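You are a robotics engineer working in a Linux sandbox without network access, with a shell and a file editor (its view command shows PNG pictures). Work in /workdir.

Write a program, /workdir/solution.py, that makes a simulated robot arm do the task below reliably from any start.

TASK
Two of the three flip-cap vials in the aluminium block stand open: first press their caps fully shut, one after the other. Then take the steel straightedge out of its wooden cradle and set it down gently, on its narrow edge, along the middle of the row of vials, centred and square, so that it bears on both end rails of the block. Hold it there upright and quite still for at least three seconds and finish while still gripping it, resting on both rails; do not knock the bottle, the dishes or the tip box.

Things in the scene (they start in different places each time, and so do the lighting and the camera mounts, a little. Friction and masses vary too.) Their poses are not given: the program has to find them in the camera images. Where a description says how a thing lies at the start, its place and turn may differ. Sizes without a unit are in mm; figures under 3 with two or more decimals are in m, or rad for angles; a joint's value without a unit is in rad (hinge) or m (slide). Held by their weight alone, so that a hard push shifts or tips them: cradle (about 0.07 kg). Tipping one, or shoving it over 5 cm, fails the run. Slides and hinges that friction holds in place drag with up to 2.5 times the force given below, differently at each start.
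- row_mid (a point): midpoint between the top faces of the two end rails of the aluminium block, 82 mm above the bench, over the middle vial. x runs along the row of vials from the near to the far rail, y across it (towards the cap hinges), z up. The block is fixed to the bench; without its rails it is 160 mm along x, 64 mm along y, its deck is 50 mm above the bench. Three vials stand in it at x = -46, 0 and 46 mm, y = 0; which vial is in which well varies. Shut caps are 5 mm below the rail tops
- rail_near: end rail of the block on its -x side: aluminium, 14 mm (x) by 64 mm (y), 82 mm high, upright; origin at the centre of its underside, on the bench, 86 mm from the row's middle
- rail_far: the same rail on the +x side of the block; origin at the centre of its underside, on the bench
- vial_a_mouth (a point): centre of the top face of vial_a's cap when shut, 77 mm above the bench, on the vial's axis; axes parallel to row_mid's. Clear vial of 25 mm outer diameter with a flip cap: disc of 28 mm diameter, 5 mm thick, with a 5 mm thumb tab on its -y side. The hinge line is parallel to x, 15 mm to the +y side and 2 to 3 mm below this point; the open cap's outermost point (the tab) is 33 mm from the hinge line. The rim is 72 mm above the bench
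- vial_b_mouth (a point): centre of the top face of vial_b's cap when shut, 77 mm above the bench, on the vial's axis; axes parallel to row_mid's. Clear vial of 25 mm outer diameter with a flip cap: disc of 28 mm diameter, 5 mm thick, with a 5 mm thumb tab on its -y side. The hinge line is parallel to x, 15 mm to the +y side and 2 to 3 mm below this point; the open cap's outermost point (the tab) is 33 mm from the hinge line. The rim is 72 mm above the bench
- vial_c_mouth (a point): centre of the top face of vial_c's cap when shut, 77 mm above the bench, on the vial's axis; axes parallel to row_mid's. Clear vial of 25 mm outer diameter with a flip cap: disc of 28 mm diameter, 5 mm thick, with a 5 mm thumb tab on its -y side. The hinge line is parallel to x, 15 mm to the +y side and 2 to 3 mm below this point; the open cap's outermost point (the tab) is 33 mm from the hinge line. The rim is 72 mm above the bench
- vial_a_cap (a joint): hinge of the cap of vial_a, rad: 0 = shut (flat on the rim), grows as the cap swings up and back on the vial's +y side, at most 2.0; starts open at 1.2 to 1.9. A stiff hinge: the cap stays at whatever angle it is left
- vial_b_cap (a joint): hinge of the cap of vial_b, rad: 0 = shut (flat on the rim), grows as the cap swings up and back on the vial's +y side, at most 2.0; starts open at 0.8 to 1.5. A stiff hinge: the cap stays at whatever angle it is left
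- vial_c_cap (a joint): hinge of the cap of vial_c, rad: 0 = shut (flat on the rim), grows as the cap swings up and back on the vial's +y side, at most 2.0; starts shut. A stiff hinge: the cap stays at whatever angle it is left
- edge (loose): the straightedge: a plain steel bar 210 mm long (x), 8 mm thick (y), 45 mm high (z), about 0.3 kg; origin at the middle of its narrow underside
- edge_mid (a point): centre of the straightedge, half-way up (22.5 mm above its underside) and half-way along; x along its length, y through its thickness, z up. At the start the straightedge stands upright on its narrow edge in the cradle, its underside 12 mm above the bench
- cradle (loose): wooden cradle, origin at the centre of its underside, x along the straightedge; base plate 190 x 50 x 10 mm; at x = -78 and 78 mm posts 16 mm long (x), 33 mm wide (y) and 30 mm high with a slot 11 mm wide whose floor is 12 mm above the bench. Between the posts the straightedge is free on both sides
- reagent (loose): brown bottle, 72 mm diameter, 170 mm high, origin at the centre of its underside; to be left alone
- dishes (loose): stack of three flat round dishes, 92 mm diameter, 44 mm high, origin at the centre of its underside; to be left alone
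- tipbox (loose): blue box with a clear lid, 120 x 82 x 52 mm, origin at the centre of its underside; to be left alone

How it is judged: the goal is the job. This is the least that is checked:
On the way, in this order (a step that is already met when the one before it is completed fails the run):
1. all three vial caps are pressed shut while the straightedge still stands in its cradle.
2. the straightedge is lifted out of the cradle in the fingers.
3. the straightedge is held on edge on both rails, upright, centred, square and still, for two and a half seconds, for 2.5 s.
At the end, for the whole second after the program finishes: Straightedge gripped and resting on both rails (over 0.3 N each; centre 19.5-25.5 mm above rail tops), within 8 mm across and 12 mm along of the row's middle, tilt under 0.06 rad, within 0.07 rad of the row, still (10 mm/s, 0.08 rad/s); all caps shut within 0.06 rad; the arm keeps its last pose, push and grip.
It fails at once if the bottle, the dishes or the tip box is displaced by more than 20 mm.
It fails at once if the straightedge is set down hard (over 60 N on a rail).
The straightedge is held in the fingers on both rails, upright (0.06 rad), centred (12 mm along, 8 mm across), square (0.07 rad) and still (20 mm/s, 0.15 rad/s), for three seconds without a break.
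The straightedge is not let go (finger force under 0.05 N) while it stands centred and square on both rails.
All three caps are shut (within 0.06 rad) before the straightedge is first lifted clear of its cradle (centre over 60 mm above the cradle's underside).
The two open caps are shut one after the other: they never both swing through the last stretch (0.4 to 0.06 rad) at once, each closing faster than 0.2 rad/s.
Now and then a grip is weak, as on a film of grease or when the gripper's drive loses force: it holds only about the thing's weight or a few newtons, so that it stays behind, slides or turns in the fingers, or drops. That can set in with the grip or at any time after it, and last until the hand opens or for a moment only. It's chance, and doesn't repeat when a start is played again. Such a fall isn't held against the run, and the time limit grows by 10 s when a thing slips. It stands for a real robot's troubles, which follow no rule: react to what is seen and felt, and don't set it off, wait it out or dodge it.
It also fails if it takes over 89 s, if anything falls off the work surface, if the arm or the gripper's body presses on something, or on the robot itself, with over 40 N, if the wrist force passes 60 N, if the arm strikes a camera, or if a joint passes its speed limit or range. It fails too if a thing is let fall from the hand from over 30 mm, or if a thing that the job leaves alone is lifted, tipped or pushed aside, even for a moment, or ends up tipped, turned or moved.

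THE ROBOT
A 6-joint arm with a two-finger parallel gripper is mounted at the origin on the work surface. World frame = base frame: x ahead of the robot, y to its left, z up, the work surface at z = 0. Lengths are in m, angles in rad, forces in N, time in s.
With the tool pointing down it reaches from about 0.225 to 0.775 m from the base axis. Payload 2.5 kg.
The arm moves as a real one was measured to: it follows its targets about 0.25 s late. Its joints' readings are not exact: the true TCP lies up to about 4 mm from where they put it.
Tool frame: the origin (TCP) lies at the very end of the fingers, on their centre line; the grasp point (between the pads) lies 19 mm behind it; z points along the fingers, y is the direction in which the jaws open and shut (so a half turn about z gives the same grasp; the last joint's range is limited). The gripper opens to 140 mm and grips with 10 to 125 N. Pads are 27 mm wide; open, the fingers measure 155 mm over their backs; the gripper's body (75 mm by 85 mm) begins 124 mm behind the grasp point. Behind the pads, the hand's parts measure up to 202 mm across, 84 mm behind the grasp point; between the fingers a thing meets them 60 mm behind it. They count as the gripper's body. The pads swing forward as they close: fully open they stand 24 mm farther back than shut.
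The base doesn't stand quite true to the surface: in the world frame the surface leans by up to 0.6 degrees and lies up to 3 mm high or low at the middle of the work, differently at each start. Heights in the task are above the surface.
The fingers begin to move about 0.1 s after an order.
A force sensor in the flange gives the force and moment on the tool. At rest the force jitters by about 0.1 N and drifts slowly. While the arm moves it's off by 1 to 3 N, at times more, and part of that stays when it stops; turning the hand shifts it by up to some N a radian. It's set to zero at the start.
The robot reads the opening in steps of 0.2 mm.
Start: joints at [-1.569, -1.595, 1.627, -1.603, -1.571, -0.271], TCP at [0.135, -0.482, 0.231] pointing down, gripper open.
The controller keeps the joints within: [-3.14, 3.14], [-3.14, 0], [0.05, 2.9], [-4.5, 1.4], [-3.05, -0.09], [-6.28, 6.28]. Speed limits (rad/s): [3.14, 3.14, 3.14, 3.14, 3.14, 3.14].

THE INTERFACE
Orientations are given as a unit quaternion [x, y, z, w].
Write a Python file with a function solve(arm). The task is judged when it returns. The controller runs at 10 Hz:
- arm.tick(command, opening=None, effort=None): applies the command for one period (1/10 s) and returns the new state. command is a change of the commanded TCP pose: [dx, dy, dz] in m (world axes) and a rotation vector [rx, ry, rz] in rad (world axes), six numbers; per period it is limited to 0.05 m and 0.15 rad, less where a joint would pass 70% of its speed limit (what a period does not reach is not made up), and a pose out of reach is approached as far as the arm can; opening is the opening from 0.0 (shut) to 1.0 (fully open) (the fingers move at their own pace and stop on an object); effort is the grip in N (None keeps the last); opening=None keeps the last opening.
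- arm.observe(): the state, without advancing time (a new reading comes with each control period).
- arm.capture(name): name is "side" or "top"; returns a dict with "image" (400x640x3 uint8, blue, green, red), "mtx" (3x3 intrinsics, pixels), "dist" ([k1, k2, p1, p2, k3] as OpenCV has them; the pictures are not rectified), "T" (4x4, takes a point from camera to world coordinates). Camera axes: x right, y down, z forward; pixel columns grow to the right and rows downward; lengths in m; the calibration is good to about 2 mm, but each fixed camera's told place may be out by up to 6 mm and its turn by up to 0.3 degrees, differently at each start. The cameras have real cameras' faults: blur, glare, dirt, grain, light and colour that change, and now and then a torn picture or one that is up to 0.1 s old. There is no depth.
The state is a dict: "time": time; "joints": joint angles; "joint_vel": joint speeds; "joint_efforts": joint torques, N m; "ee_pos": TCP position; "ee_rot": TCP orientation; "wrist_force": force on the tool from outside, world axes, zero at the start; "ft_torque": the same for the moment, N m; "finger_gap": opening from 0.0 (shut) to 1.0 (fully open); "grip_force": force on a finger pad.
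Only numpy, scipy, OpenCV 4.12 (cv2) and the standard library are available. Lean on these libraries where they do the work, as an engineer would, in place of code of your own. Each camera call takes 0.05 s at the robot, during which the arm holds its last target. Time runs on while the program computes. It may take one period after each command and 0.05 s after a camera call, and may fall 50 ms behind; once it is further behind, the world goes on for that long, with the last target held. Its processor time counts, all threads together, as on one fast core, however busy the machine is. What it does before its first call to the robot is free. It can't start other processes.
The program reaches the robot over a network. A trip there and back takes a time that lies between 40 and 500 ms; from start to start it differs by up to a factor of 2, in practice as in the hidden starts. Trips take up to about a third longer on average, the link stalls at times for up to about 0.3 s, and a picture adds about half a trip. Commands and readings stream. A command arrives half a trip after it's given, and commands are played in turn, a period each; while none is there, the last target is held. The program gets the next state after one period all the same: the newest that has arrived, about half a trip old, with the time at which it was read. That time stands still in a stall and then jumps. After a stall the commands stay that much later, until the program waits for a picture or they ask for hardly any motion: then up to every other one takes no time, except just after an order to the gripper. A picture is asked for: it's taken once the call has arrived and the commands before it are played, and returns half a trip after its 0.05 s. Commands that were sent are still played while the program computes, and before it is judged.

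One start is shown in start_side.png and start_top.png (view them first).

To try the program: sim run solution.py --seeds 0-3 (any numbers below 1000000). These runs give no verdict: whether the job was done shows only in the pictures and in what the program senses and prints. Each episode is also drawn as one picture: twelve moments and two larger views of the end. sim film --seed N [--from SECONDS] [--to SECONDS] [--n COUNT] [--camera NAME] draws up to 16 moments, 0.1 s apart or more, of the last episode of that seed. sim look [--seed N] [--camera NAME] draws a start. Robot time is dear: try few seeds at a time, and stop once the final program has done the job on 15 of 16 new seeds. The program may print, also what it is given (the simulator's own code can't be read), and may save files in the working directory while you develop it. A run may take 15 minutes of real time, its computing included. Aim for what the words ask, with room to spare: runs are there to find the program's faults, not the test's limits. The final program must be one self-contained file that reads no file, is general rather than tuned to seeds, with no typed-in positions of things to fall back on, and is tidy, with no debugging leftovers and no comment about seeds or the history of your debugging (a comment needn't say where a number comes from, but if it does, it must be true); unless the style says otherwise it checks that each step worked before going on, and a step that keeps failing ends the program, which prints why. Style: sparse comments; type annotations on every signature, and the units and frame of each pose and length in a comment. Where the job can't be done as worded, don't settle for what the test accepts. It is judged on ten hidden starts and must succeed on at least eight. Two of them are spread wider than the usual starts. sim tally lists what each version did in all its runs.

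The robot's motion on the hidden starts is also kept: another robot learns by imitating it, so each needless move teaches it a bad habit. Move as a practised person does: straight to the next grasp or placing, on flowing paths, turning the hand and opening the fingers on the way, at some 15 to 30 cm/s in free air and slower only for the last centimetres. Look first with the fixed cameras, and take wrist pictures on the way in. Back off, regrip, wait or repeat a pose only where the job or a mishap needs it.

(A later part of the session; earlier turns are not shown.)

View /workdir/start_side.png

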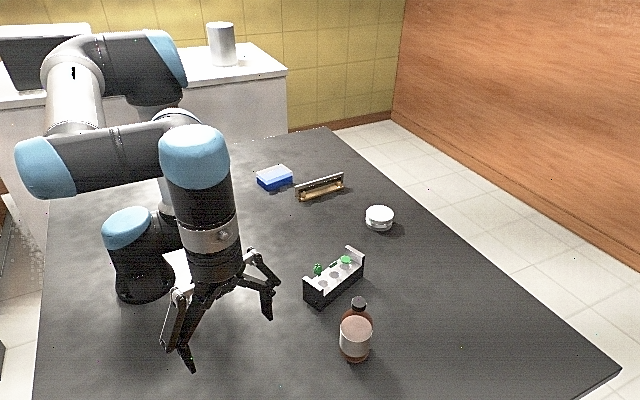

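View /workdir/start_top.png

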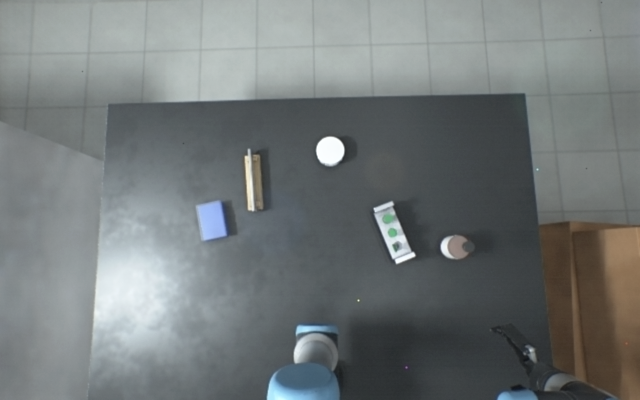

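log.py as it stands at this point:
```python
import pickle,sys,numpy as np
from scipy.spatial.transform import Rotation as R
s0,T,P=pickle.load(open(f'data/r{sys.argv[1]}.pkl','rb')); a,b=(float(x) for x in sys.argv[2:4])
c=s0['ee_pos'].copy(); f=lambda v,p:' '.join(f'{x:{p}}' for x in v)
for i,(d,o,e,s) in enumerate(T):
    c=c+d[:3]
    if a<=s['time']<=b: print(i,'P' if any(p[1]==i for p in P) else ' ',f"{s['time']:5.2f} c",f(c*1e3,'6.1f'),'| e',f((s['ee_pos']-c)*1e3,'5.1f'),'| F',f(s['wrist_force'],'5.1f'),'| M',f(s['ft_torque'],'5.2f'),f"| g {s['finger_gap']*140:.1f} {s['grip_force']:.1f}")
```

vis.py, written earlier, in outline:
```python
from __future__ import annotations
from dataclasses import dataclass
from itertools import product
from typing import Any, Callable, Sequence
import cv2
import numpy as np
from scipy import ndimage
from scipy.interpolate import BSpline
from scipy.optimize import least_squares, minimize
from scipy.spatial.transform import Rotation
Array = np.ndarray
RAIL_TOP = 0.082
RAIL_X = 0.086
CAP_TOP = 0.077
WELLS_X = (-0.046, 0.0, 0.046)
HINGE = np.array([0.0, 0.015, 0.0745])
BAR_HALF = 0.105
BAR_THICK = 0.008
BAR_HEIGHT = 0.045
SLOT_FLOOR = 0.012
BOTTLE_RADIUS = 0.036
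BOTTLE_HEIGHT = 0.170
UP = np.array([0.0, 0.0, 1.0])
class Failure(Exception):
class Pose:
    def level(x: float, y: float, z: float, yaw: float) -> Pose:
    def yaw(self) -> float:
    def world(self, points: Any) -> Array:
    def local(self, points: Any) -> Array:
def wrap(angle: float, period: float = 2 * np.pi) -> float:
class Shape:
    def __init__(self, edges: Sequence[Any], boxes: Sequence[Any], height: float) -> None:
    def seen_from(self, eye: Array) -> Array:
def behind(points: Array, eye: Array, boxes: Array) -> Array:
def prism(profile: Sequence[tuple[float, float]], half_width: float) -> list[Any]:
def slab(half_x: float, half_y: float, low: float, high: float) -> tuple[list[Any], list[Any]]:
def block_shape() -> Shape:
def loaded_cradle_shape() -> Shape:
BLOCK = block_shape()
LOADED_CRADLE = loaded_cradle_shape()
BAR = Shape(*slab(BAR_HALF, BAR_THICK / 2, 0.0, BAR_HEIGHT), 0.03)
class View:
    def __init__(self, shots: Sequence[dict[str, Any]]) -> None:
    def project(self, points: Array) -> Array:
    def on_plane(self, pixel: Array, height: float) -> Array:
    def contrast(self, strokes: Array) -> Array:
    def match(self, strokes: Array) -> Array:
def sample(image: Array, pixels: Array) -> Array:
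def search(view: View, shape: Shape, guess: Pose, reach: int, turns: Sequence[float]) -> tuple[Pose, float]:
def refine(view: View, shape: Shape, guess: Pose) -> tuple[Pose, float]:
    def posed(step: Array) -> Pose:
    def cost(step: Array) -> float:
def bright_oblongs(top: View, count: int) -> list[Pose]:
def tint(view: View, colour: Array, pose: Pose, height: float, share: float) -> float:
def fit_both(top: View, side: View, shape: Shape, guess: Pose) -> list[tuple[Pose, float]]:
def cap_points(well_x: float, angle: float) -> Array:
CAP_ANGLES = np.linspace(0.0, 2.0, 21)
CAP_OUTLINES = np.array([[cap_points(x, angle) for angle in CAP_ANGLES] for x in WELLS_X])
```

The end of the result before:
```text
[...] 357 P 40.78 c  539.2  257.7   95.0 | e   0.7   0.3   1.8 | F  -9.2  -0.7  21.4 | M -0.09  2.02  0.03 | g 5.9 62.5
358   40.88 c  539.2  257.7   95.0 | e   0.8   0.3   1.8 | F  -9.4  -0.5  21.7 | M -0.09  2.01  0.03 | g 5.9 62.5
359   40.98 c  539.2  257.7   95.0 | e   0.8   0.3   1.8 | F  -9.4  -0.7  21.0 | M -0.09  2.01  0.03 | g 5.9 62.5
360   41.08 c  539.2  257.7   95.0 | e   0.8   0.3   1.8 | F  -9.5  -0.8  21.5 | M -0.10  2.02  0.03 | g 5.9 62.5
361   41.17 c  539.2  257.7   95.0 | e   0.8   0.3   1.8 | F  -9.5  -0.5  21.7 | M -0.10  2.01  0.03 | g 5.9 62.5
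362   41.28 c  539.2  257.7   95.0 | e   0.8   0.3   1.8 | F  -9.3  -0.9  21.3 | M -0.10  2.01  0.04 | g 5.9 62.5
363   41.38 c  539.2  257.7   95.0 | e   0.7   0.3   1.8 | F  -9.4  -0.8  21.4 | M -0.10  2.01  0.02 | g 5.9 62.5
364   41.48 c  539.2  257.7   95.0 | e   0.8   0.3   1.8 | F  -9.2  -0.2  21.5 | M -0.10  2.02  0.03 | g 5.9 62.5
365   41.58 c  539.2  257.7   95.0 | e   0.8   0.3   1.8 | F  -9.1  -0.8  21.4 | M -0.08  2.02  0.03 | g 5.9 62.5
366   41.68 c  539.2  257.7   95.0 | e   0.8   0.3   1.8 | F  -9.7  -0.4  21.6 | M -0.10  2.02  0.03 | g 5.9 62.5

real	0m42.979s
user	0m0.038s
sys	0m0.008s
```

```bash
cd /workdir; python3 log.py 90512 17.4 23.5 | awk 'NR%2'; cp data/r90512.pkl data/exp0.pkl; cat > shots.py <<'E'
import pickle,sys
from vis import *
s0,T,P=pickle.load(open(f'data/r{sys.argv[1]}.pkl','rb'))
t=[]
for n,i,s,c in P:
    if i==0: continue
    v=View([c]); t.append(cv2.resize(cv2.getRectSubPix(c['image'],(110,110),tuple(np.round(v.project(s['ee_pos']))+.5)),None,fx=3,fy=3,interpolation=cv2.INTER_CUBIC))
while len(t)%6: t.append(t[0]*0)
cv2.imwrite('m.png',np.vstack([np.hstack(t[i:i+6]) for i in range(0,len(t),6)]))
E
python3 shots.py 90512
```

View /workdir/m.png

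View /workdir/pics/film_13_0.png

```text
154   17.46 c  599.6  273.6   92.7 | e   3.1   5.8   0.3 | F  -5.1  -1.2  -0.8 | M -0.04  0.17  0.03 | g -0.0 0.0
156   17.66 c  596.5  267.7   92.4 | e   4.7   8.9   0.4 | F  -5.8  -0.8  -1.2 | M -0.04  0.19  0.03 | g -0.0 0.0
158   17.86 c  592.8  260.7   92.1 | e   6.0  11.4   0.5 | F  -4.9   0.4  -0.9 | M  0.01  0.18  0.04 | g -0.0 0.0
160   18.06 c  589.0  253.4   91.8 | e   6.8  12.8   0.6 | F  -4.4  -0.3  -0.1 | M  0.00  0.15  0.03 | g -0.0 0.0
162   18.26 c  585.3  246.4   91.5 | e   6.8  12.9   0.6 | F  -5.4  -1.1  -0.4 | M -0.02  0.19  0.02 | g -0.0 0.0
164   18.46 c  582.2  240.5   91.3 | e   6.2  11.8   0.5 | F  -1.7   3.5  -0.8 | M  1.51 -0.80  0.04 | g -0.0 1.9
166   18.64 c  579.9  236.2   91.1 | e   5.5  10.4   0.7 | F  -3.5   3.8   0.1 | M  1.34 -0.53  0.04 | g -0.0 1.7
168   18.86 c  578.7  233.9   91.0 | e   3.5   6.6   0.6 | F  -3.0   2.9   0.6 | M  1.09 -0.43  0.03 | g -0.0 1.4
170   19.06 c  578.6  233.6   91.0 | e   1.6   2.9   0.4 | F  -2.9   1.4   0.9 | M  0.90 -0.36  0.02 | g -0.0 1.2
172   19.26 c  578.6  233.6   91.0 | e   0.6   1.0   0.3 | F  -3.4   2.5   0.6 | M  0.89 -0.33  0.03 | g -0.0 1.1
174   19.46 c  578.6  233.6   90.0 | e   0.3   0.4   1.3 | F  -4.3   1.1   1.3 | M  0.52 -0.07  0.02 | g -0.0 0.9
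176   19.66 c  578.6  233.6   89.0 | e   0.2   0.3   1.9 | F  -4.5   1.5   1.9 | M  0.43  0.01  0.03 | g -0.0 1.1
178   19.86 c  578.6  233.6   88.0 | e   0.2   0.1   2.1 | F  -5.3  -0.5   3.1 | M -0.03  0.37  0.03 | g -0.0 1.5
180   20.06 c  578.6  233.6   87.0 | e   0.1  -0.2   2.1 | F  -6.4  -2.0   4.1 | M -0.59  0.80  0.03 | g 0.0 2.0
182   20.26 c  578.6  233.6   86.0 | e  -0.0  -0.4   2.1 | F  -7.9  -3.6   4.8 | M -1.22  1.30  0.03 | g 0.0 2.4
184   20.46 c  578.6  233.6   85.0 | e   0.1  -0.2   2.1 | F  -5.7  -2.5   3.3 | M -0.60  0.56  0.03 | g 0.0 1.5
186   20.65 c  578.6  233.6   84.0 | e   0.1  -0.2   2.2 | F  -5.2  -2.6   3.3 | M -0.66  0.55  0.03 | g 0.0 1.5
188   20.86 c  578.6  233.6   83.0 | e   0.1  -0.2   2.1 | F  -5.6  -3.1   3.8 | M -0.71  0.57  0.04 | g 0.0 1.5
190   21.06 c  578.6  233.6   82.0 | e   0.1  -0.3   2.1 | F  -6.2  -3.1   3.5 | M -0.77  0.60  0.03 | g 0.0 1.5
192   21.25 c  578.6  233.6   81.0 | e   0.1  -0.3   2.1 | F  -6.1  -3.0   3.8 | M -0.80  0.61  0.03 | g 0.0 1.6
194   21.46 c  578.6  233.6   80.0 | e   0.1  -0.3   2.1 | F  -6.4  -2.3   3.3 | M -0.84  0.65  0.04 | g 0.0 1.6
196   21.65 c  578.6  233.6   79.0 | e   0.1  -0.3   2.1 | F  -6.2  -2.5   3.1 | M -0.90  0.68  0.04 | g 0.0 1.6
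198   21.85 c  578.6  233.6   78.0 | e   0.1  -0.4   2.1 | F  -5.8  -2.7   3.7 | M -0.86  0.69  0.04 | g 0.0 1.8
200   22.05 c  578.6  233.6   77.5 | e   0.2  -0.3   2.1 | F -10.6  -3.7  13.8 | M -1.11  2.13  0.06 | g 0.0 6.8
202   22.15 c  578.6  233.6   77.5 | e   0.2  -0.3   2.0 | F -13.2  -4.1  18.7 | M -1.31  2.96  0.08 | g 0.0 9.4
204   22.46 c  578.6  233.6   77.5 | e   0.3  -0.2   1.9 | F -15.8  -4.8  24.9 | M -1.58  4.03  0.08 | g 0.0 12.6
206   22.66 c  578.6  233.6   77.5 | e   0.3  -0.3   1.8 | F -16.2  -5.1  25.6 | M -1.61  4.11  0.09 | g 0.0 12.8
208 P 23.32 c  578.6  233.7   79.8 | e   0.2  -0.4  -0.5 | F -16.2  -5.0  25.8 | M -1.60  4.13  0.09 | g 0.0 12.9
210   23.50 c  579.1  234.6   96.0 | e  -0.4  -1.3 -16.4 | F -11.8  -4.1  14.4 | M -1.32  2.64  0.07 | g 0.0 7.4
```

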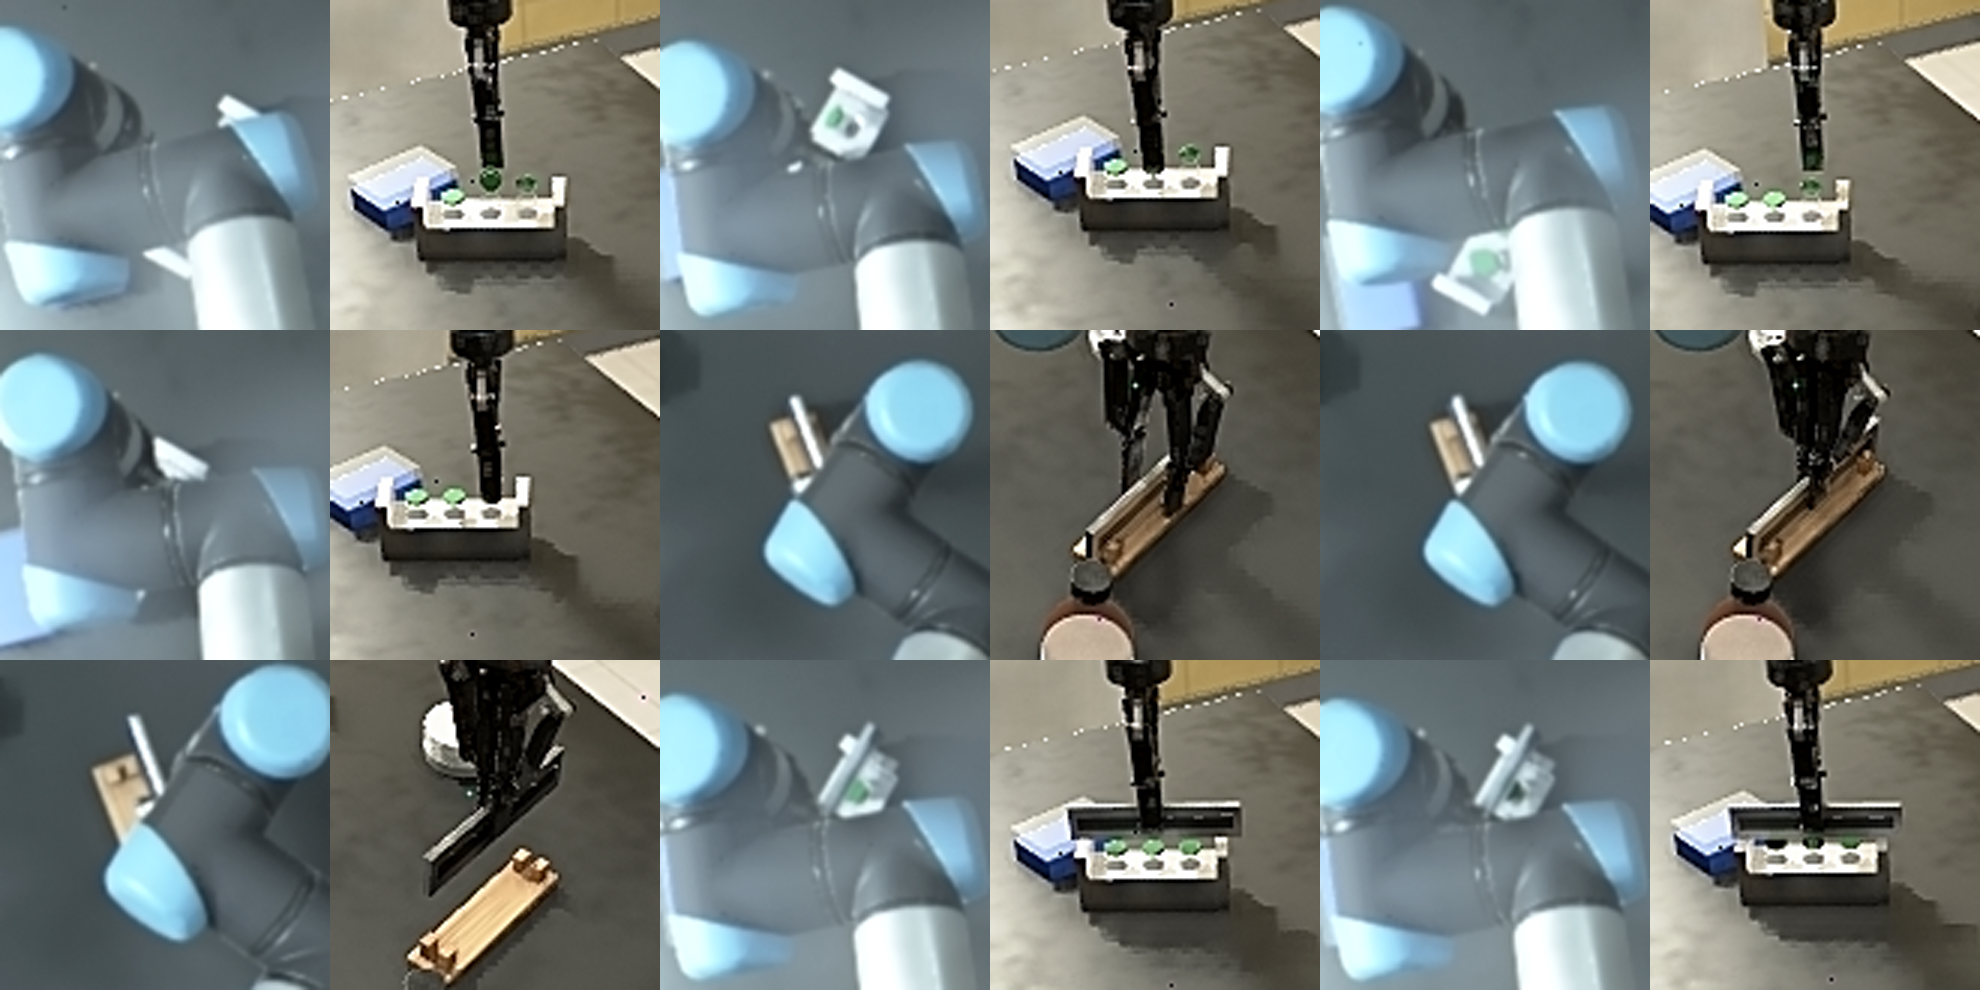

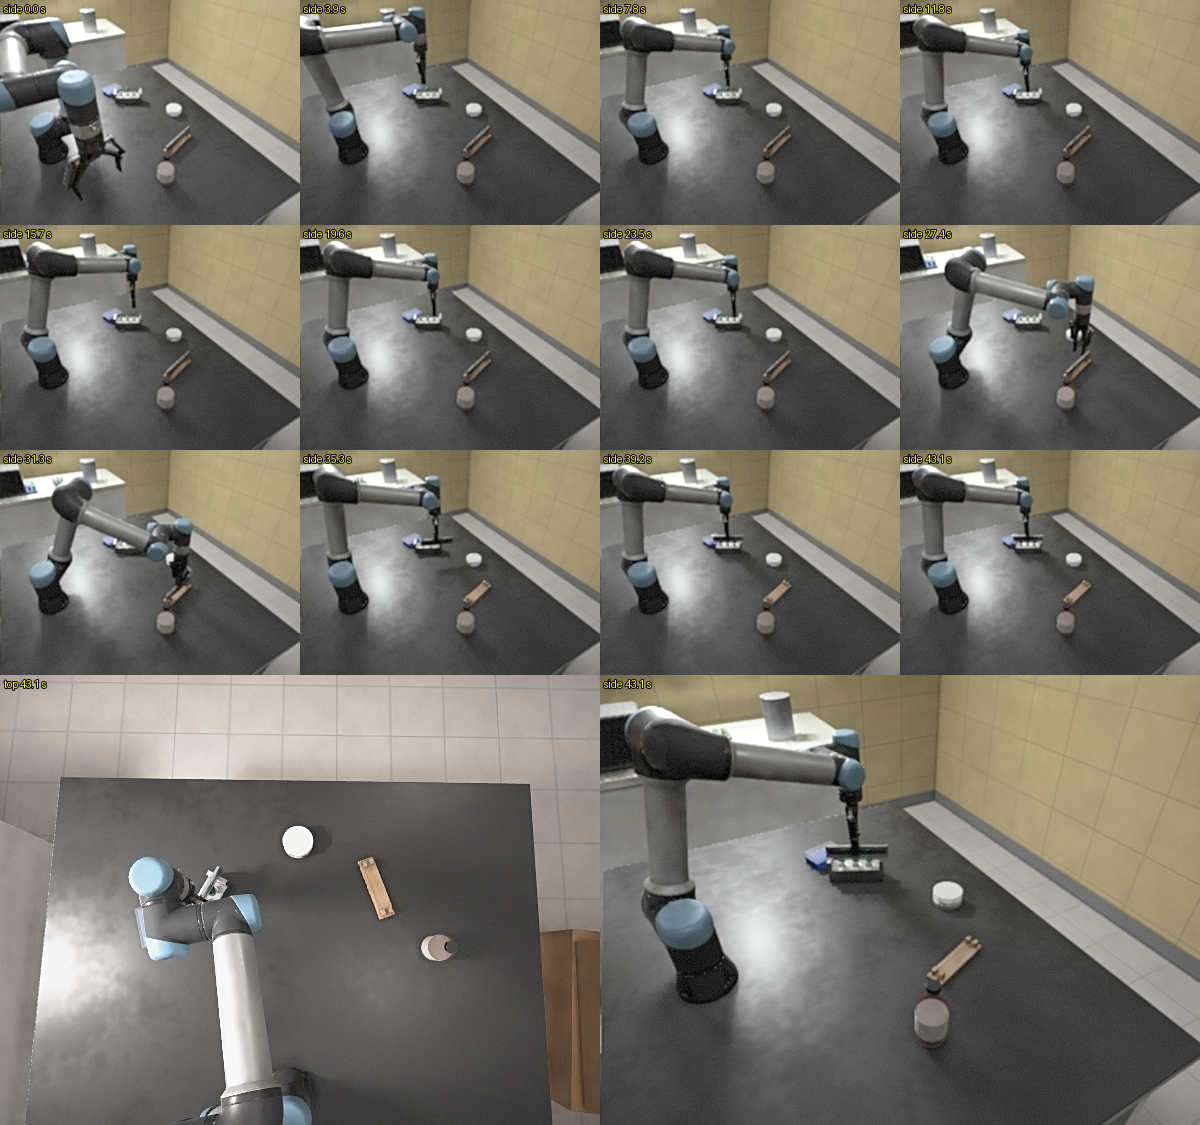

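```bash
cd /workdir; cat > tb.py <<'E'
import pickle
from vis import *
t=[]
for i in range(12):
    d=pickle.load(open(f'data/s{i}.pkl','rb')); top,side=View(d['top']),View(d['side'])
    c=cv2.HoughCircles(cv2.GaussianBlur(top.image[...,2],(0,0),1).astype(np.uint8),cv2.HOUGH_GRADIENT,1,12,param1=50,param2=9,minRadius=9,maxRadius=14)[0]
    P=[top.on_plane(q[:2],.11) for q in c]; P=[p for p in P if p[0]>.15 and np.hypot(*p[:2])<.9]
    k=np.argmin([np.hypot(p[0]-.42,p[1]+.38) for p in P]); p=P[k]; print(i,len(P),k,p.round(3))
    if i>5: continue
    for v in(top,side):
        c=np.round(v.project(p*[1,1,.7]))+.5; S,Z=84,6
        im=cv2.resize(cv2.getRectSubPix(v.image.astype(np.uint8),(S,S),tuple(c)),None,fx=Z,fy=Z,interpolation=cv2.INTER_CUBIC)
        a=np.linspace(0,6.28,30)
        for r,z in((.036,0),(.036,.095),(.016,.17)):
          for q in v.project(np.c_[p[0]+r*np.cos(a),p[1]+r*np.sin(a),a*0+z]): cv2.circle(im,tuple(np.round((q-c+S/2)*Z-.5).astype(int)),1,(0,255,0),-1)
        t.append(im)
cv2.imwrite('m.png',np.vstack([np.hstack(t[i:i+4]) for i in range(0,12,4)]))
E
python3 tb.py
```

View /workdir/m.png

```text
0 6 2 [ 0.422 -0.389  0.11 ]
1 4 1 [ 0.45  -0.416  0.11 ]
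2 7 0 [ 0.428 -0.378  0.11 ]
3 4 2 [ 0.415 -0.419  0.11 ]
4 5 1 [ 0.406 -0.416  0.11 ]
5 5 0 [ 0.432 -0.391  0.11 ]
6 5 2 [ 0.352 -0.383  0.11 ]
7 9 1 [ 0.412 -0.356  0.11 ]
8 5 1 [ 0.379 -0.401  0.11 ]
9 13 0 [ 0.46  -0.433  0.11 ]
10 5 0 [ 0.38  -0.402  0.11 ]
11 5 0 [ 0.372 -0.422  0.11 ]
```

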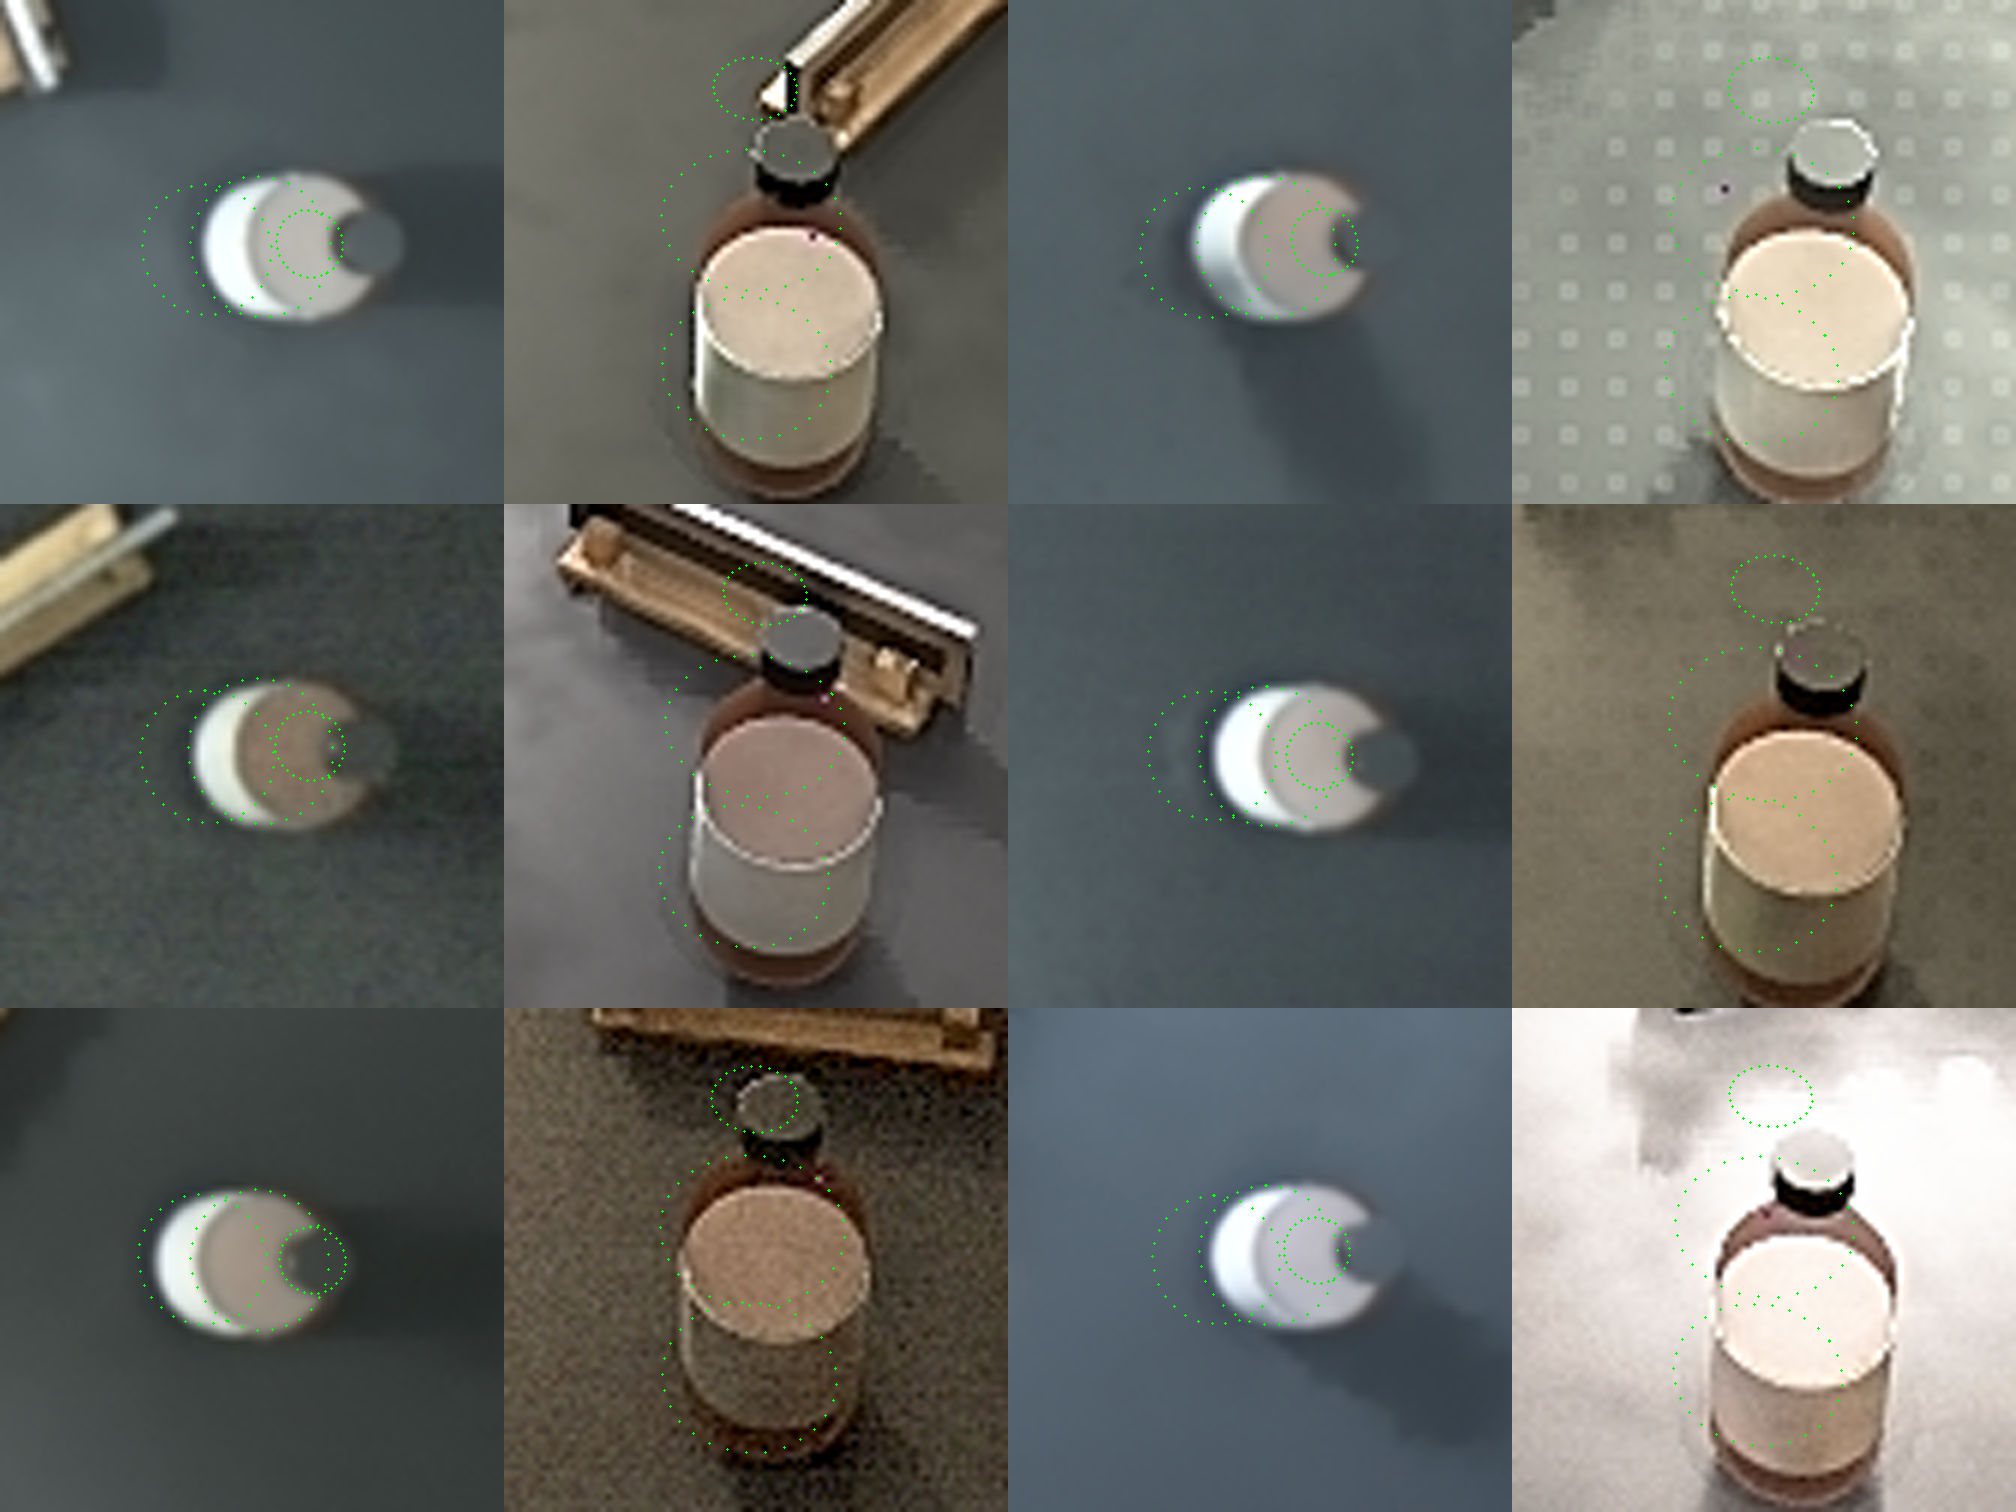

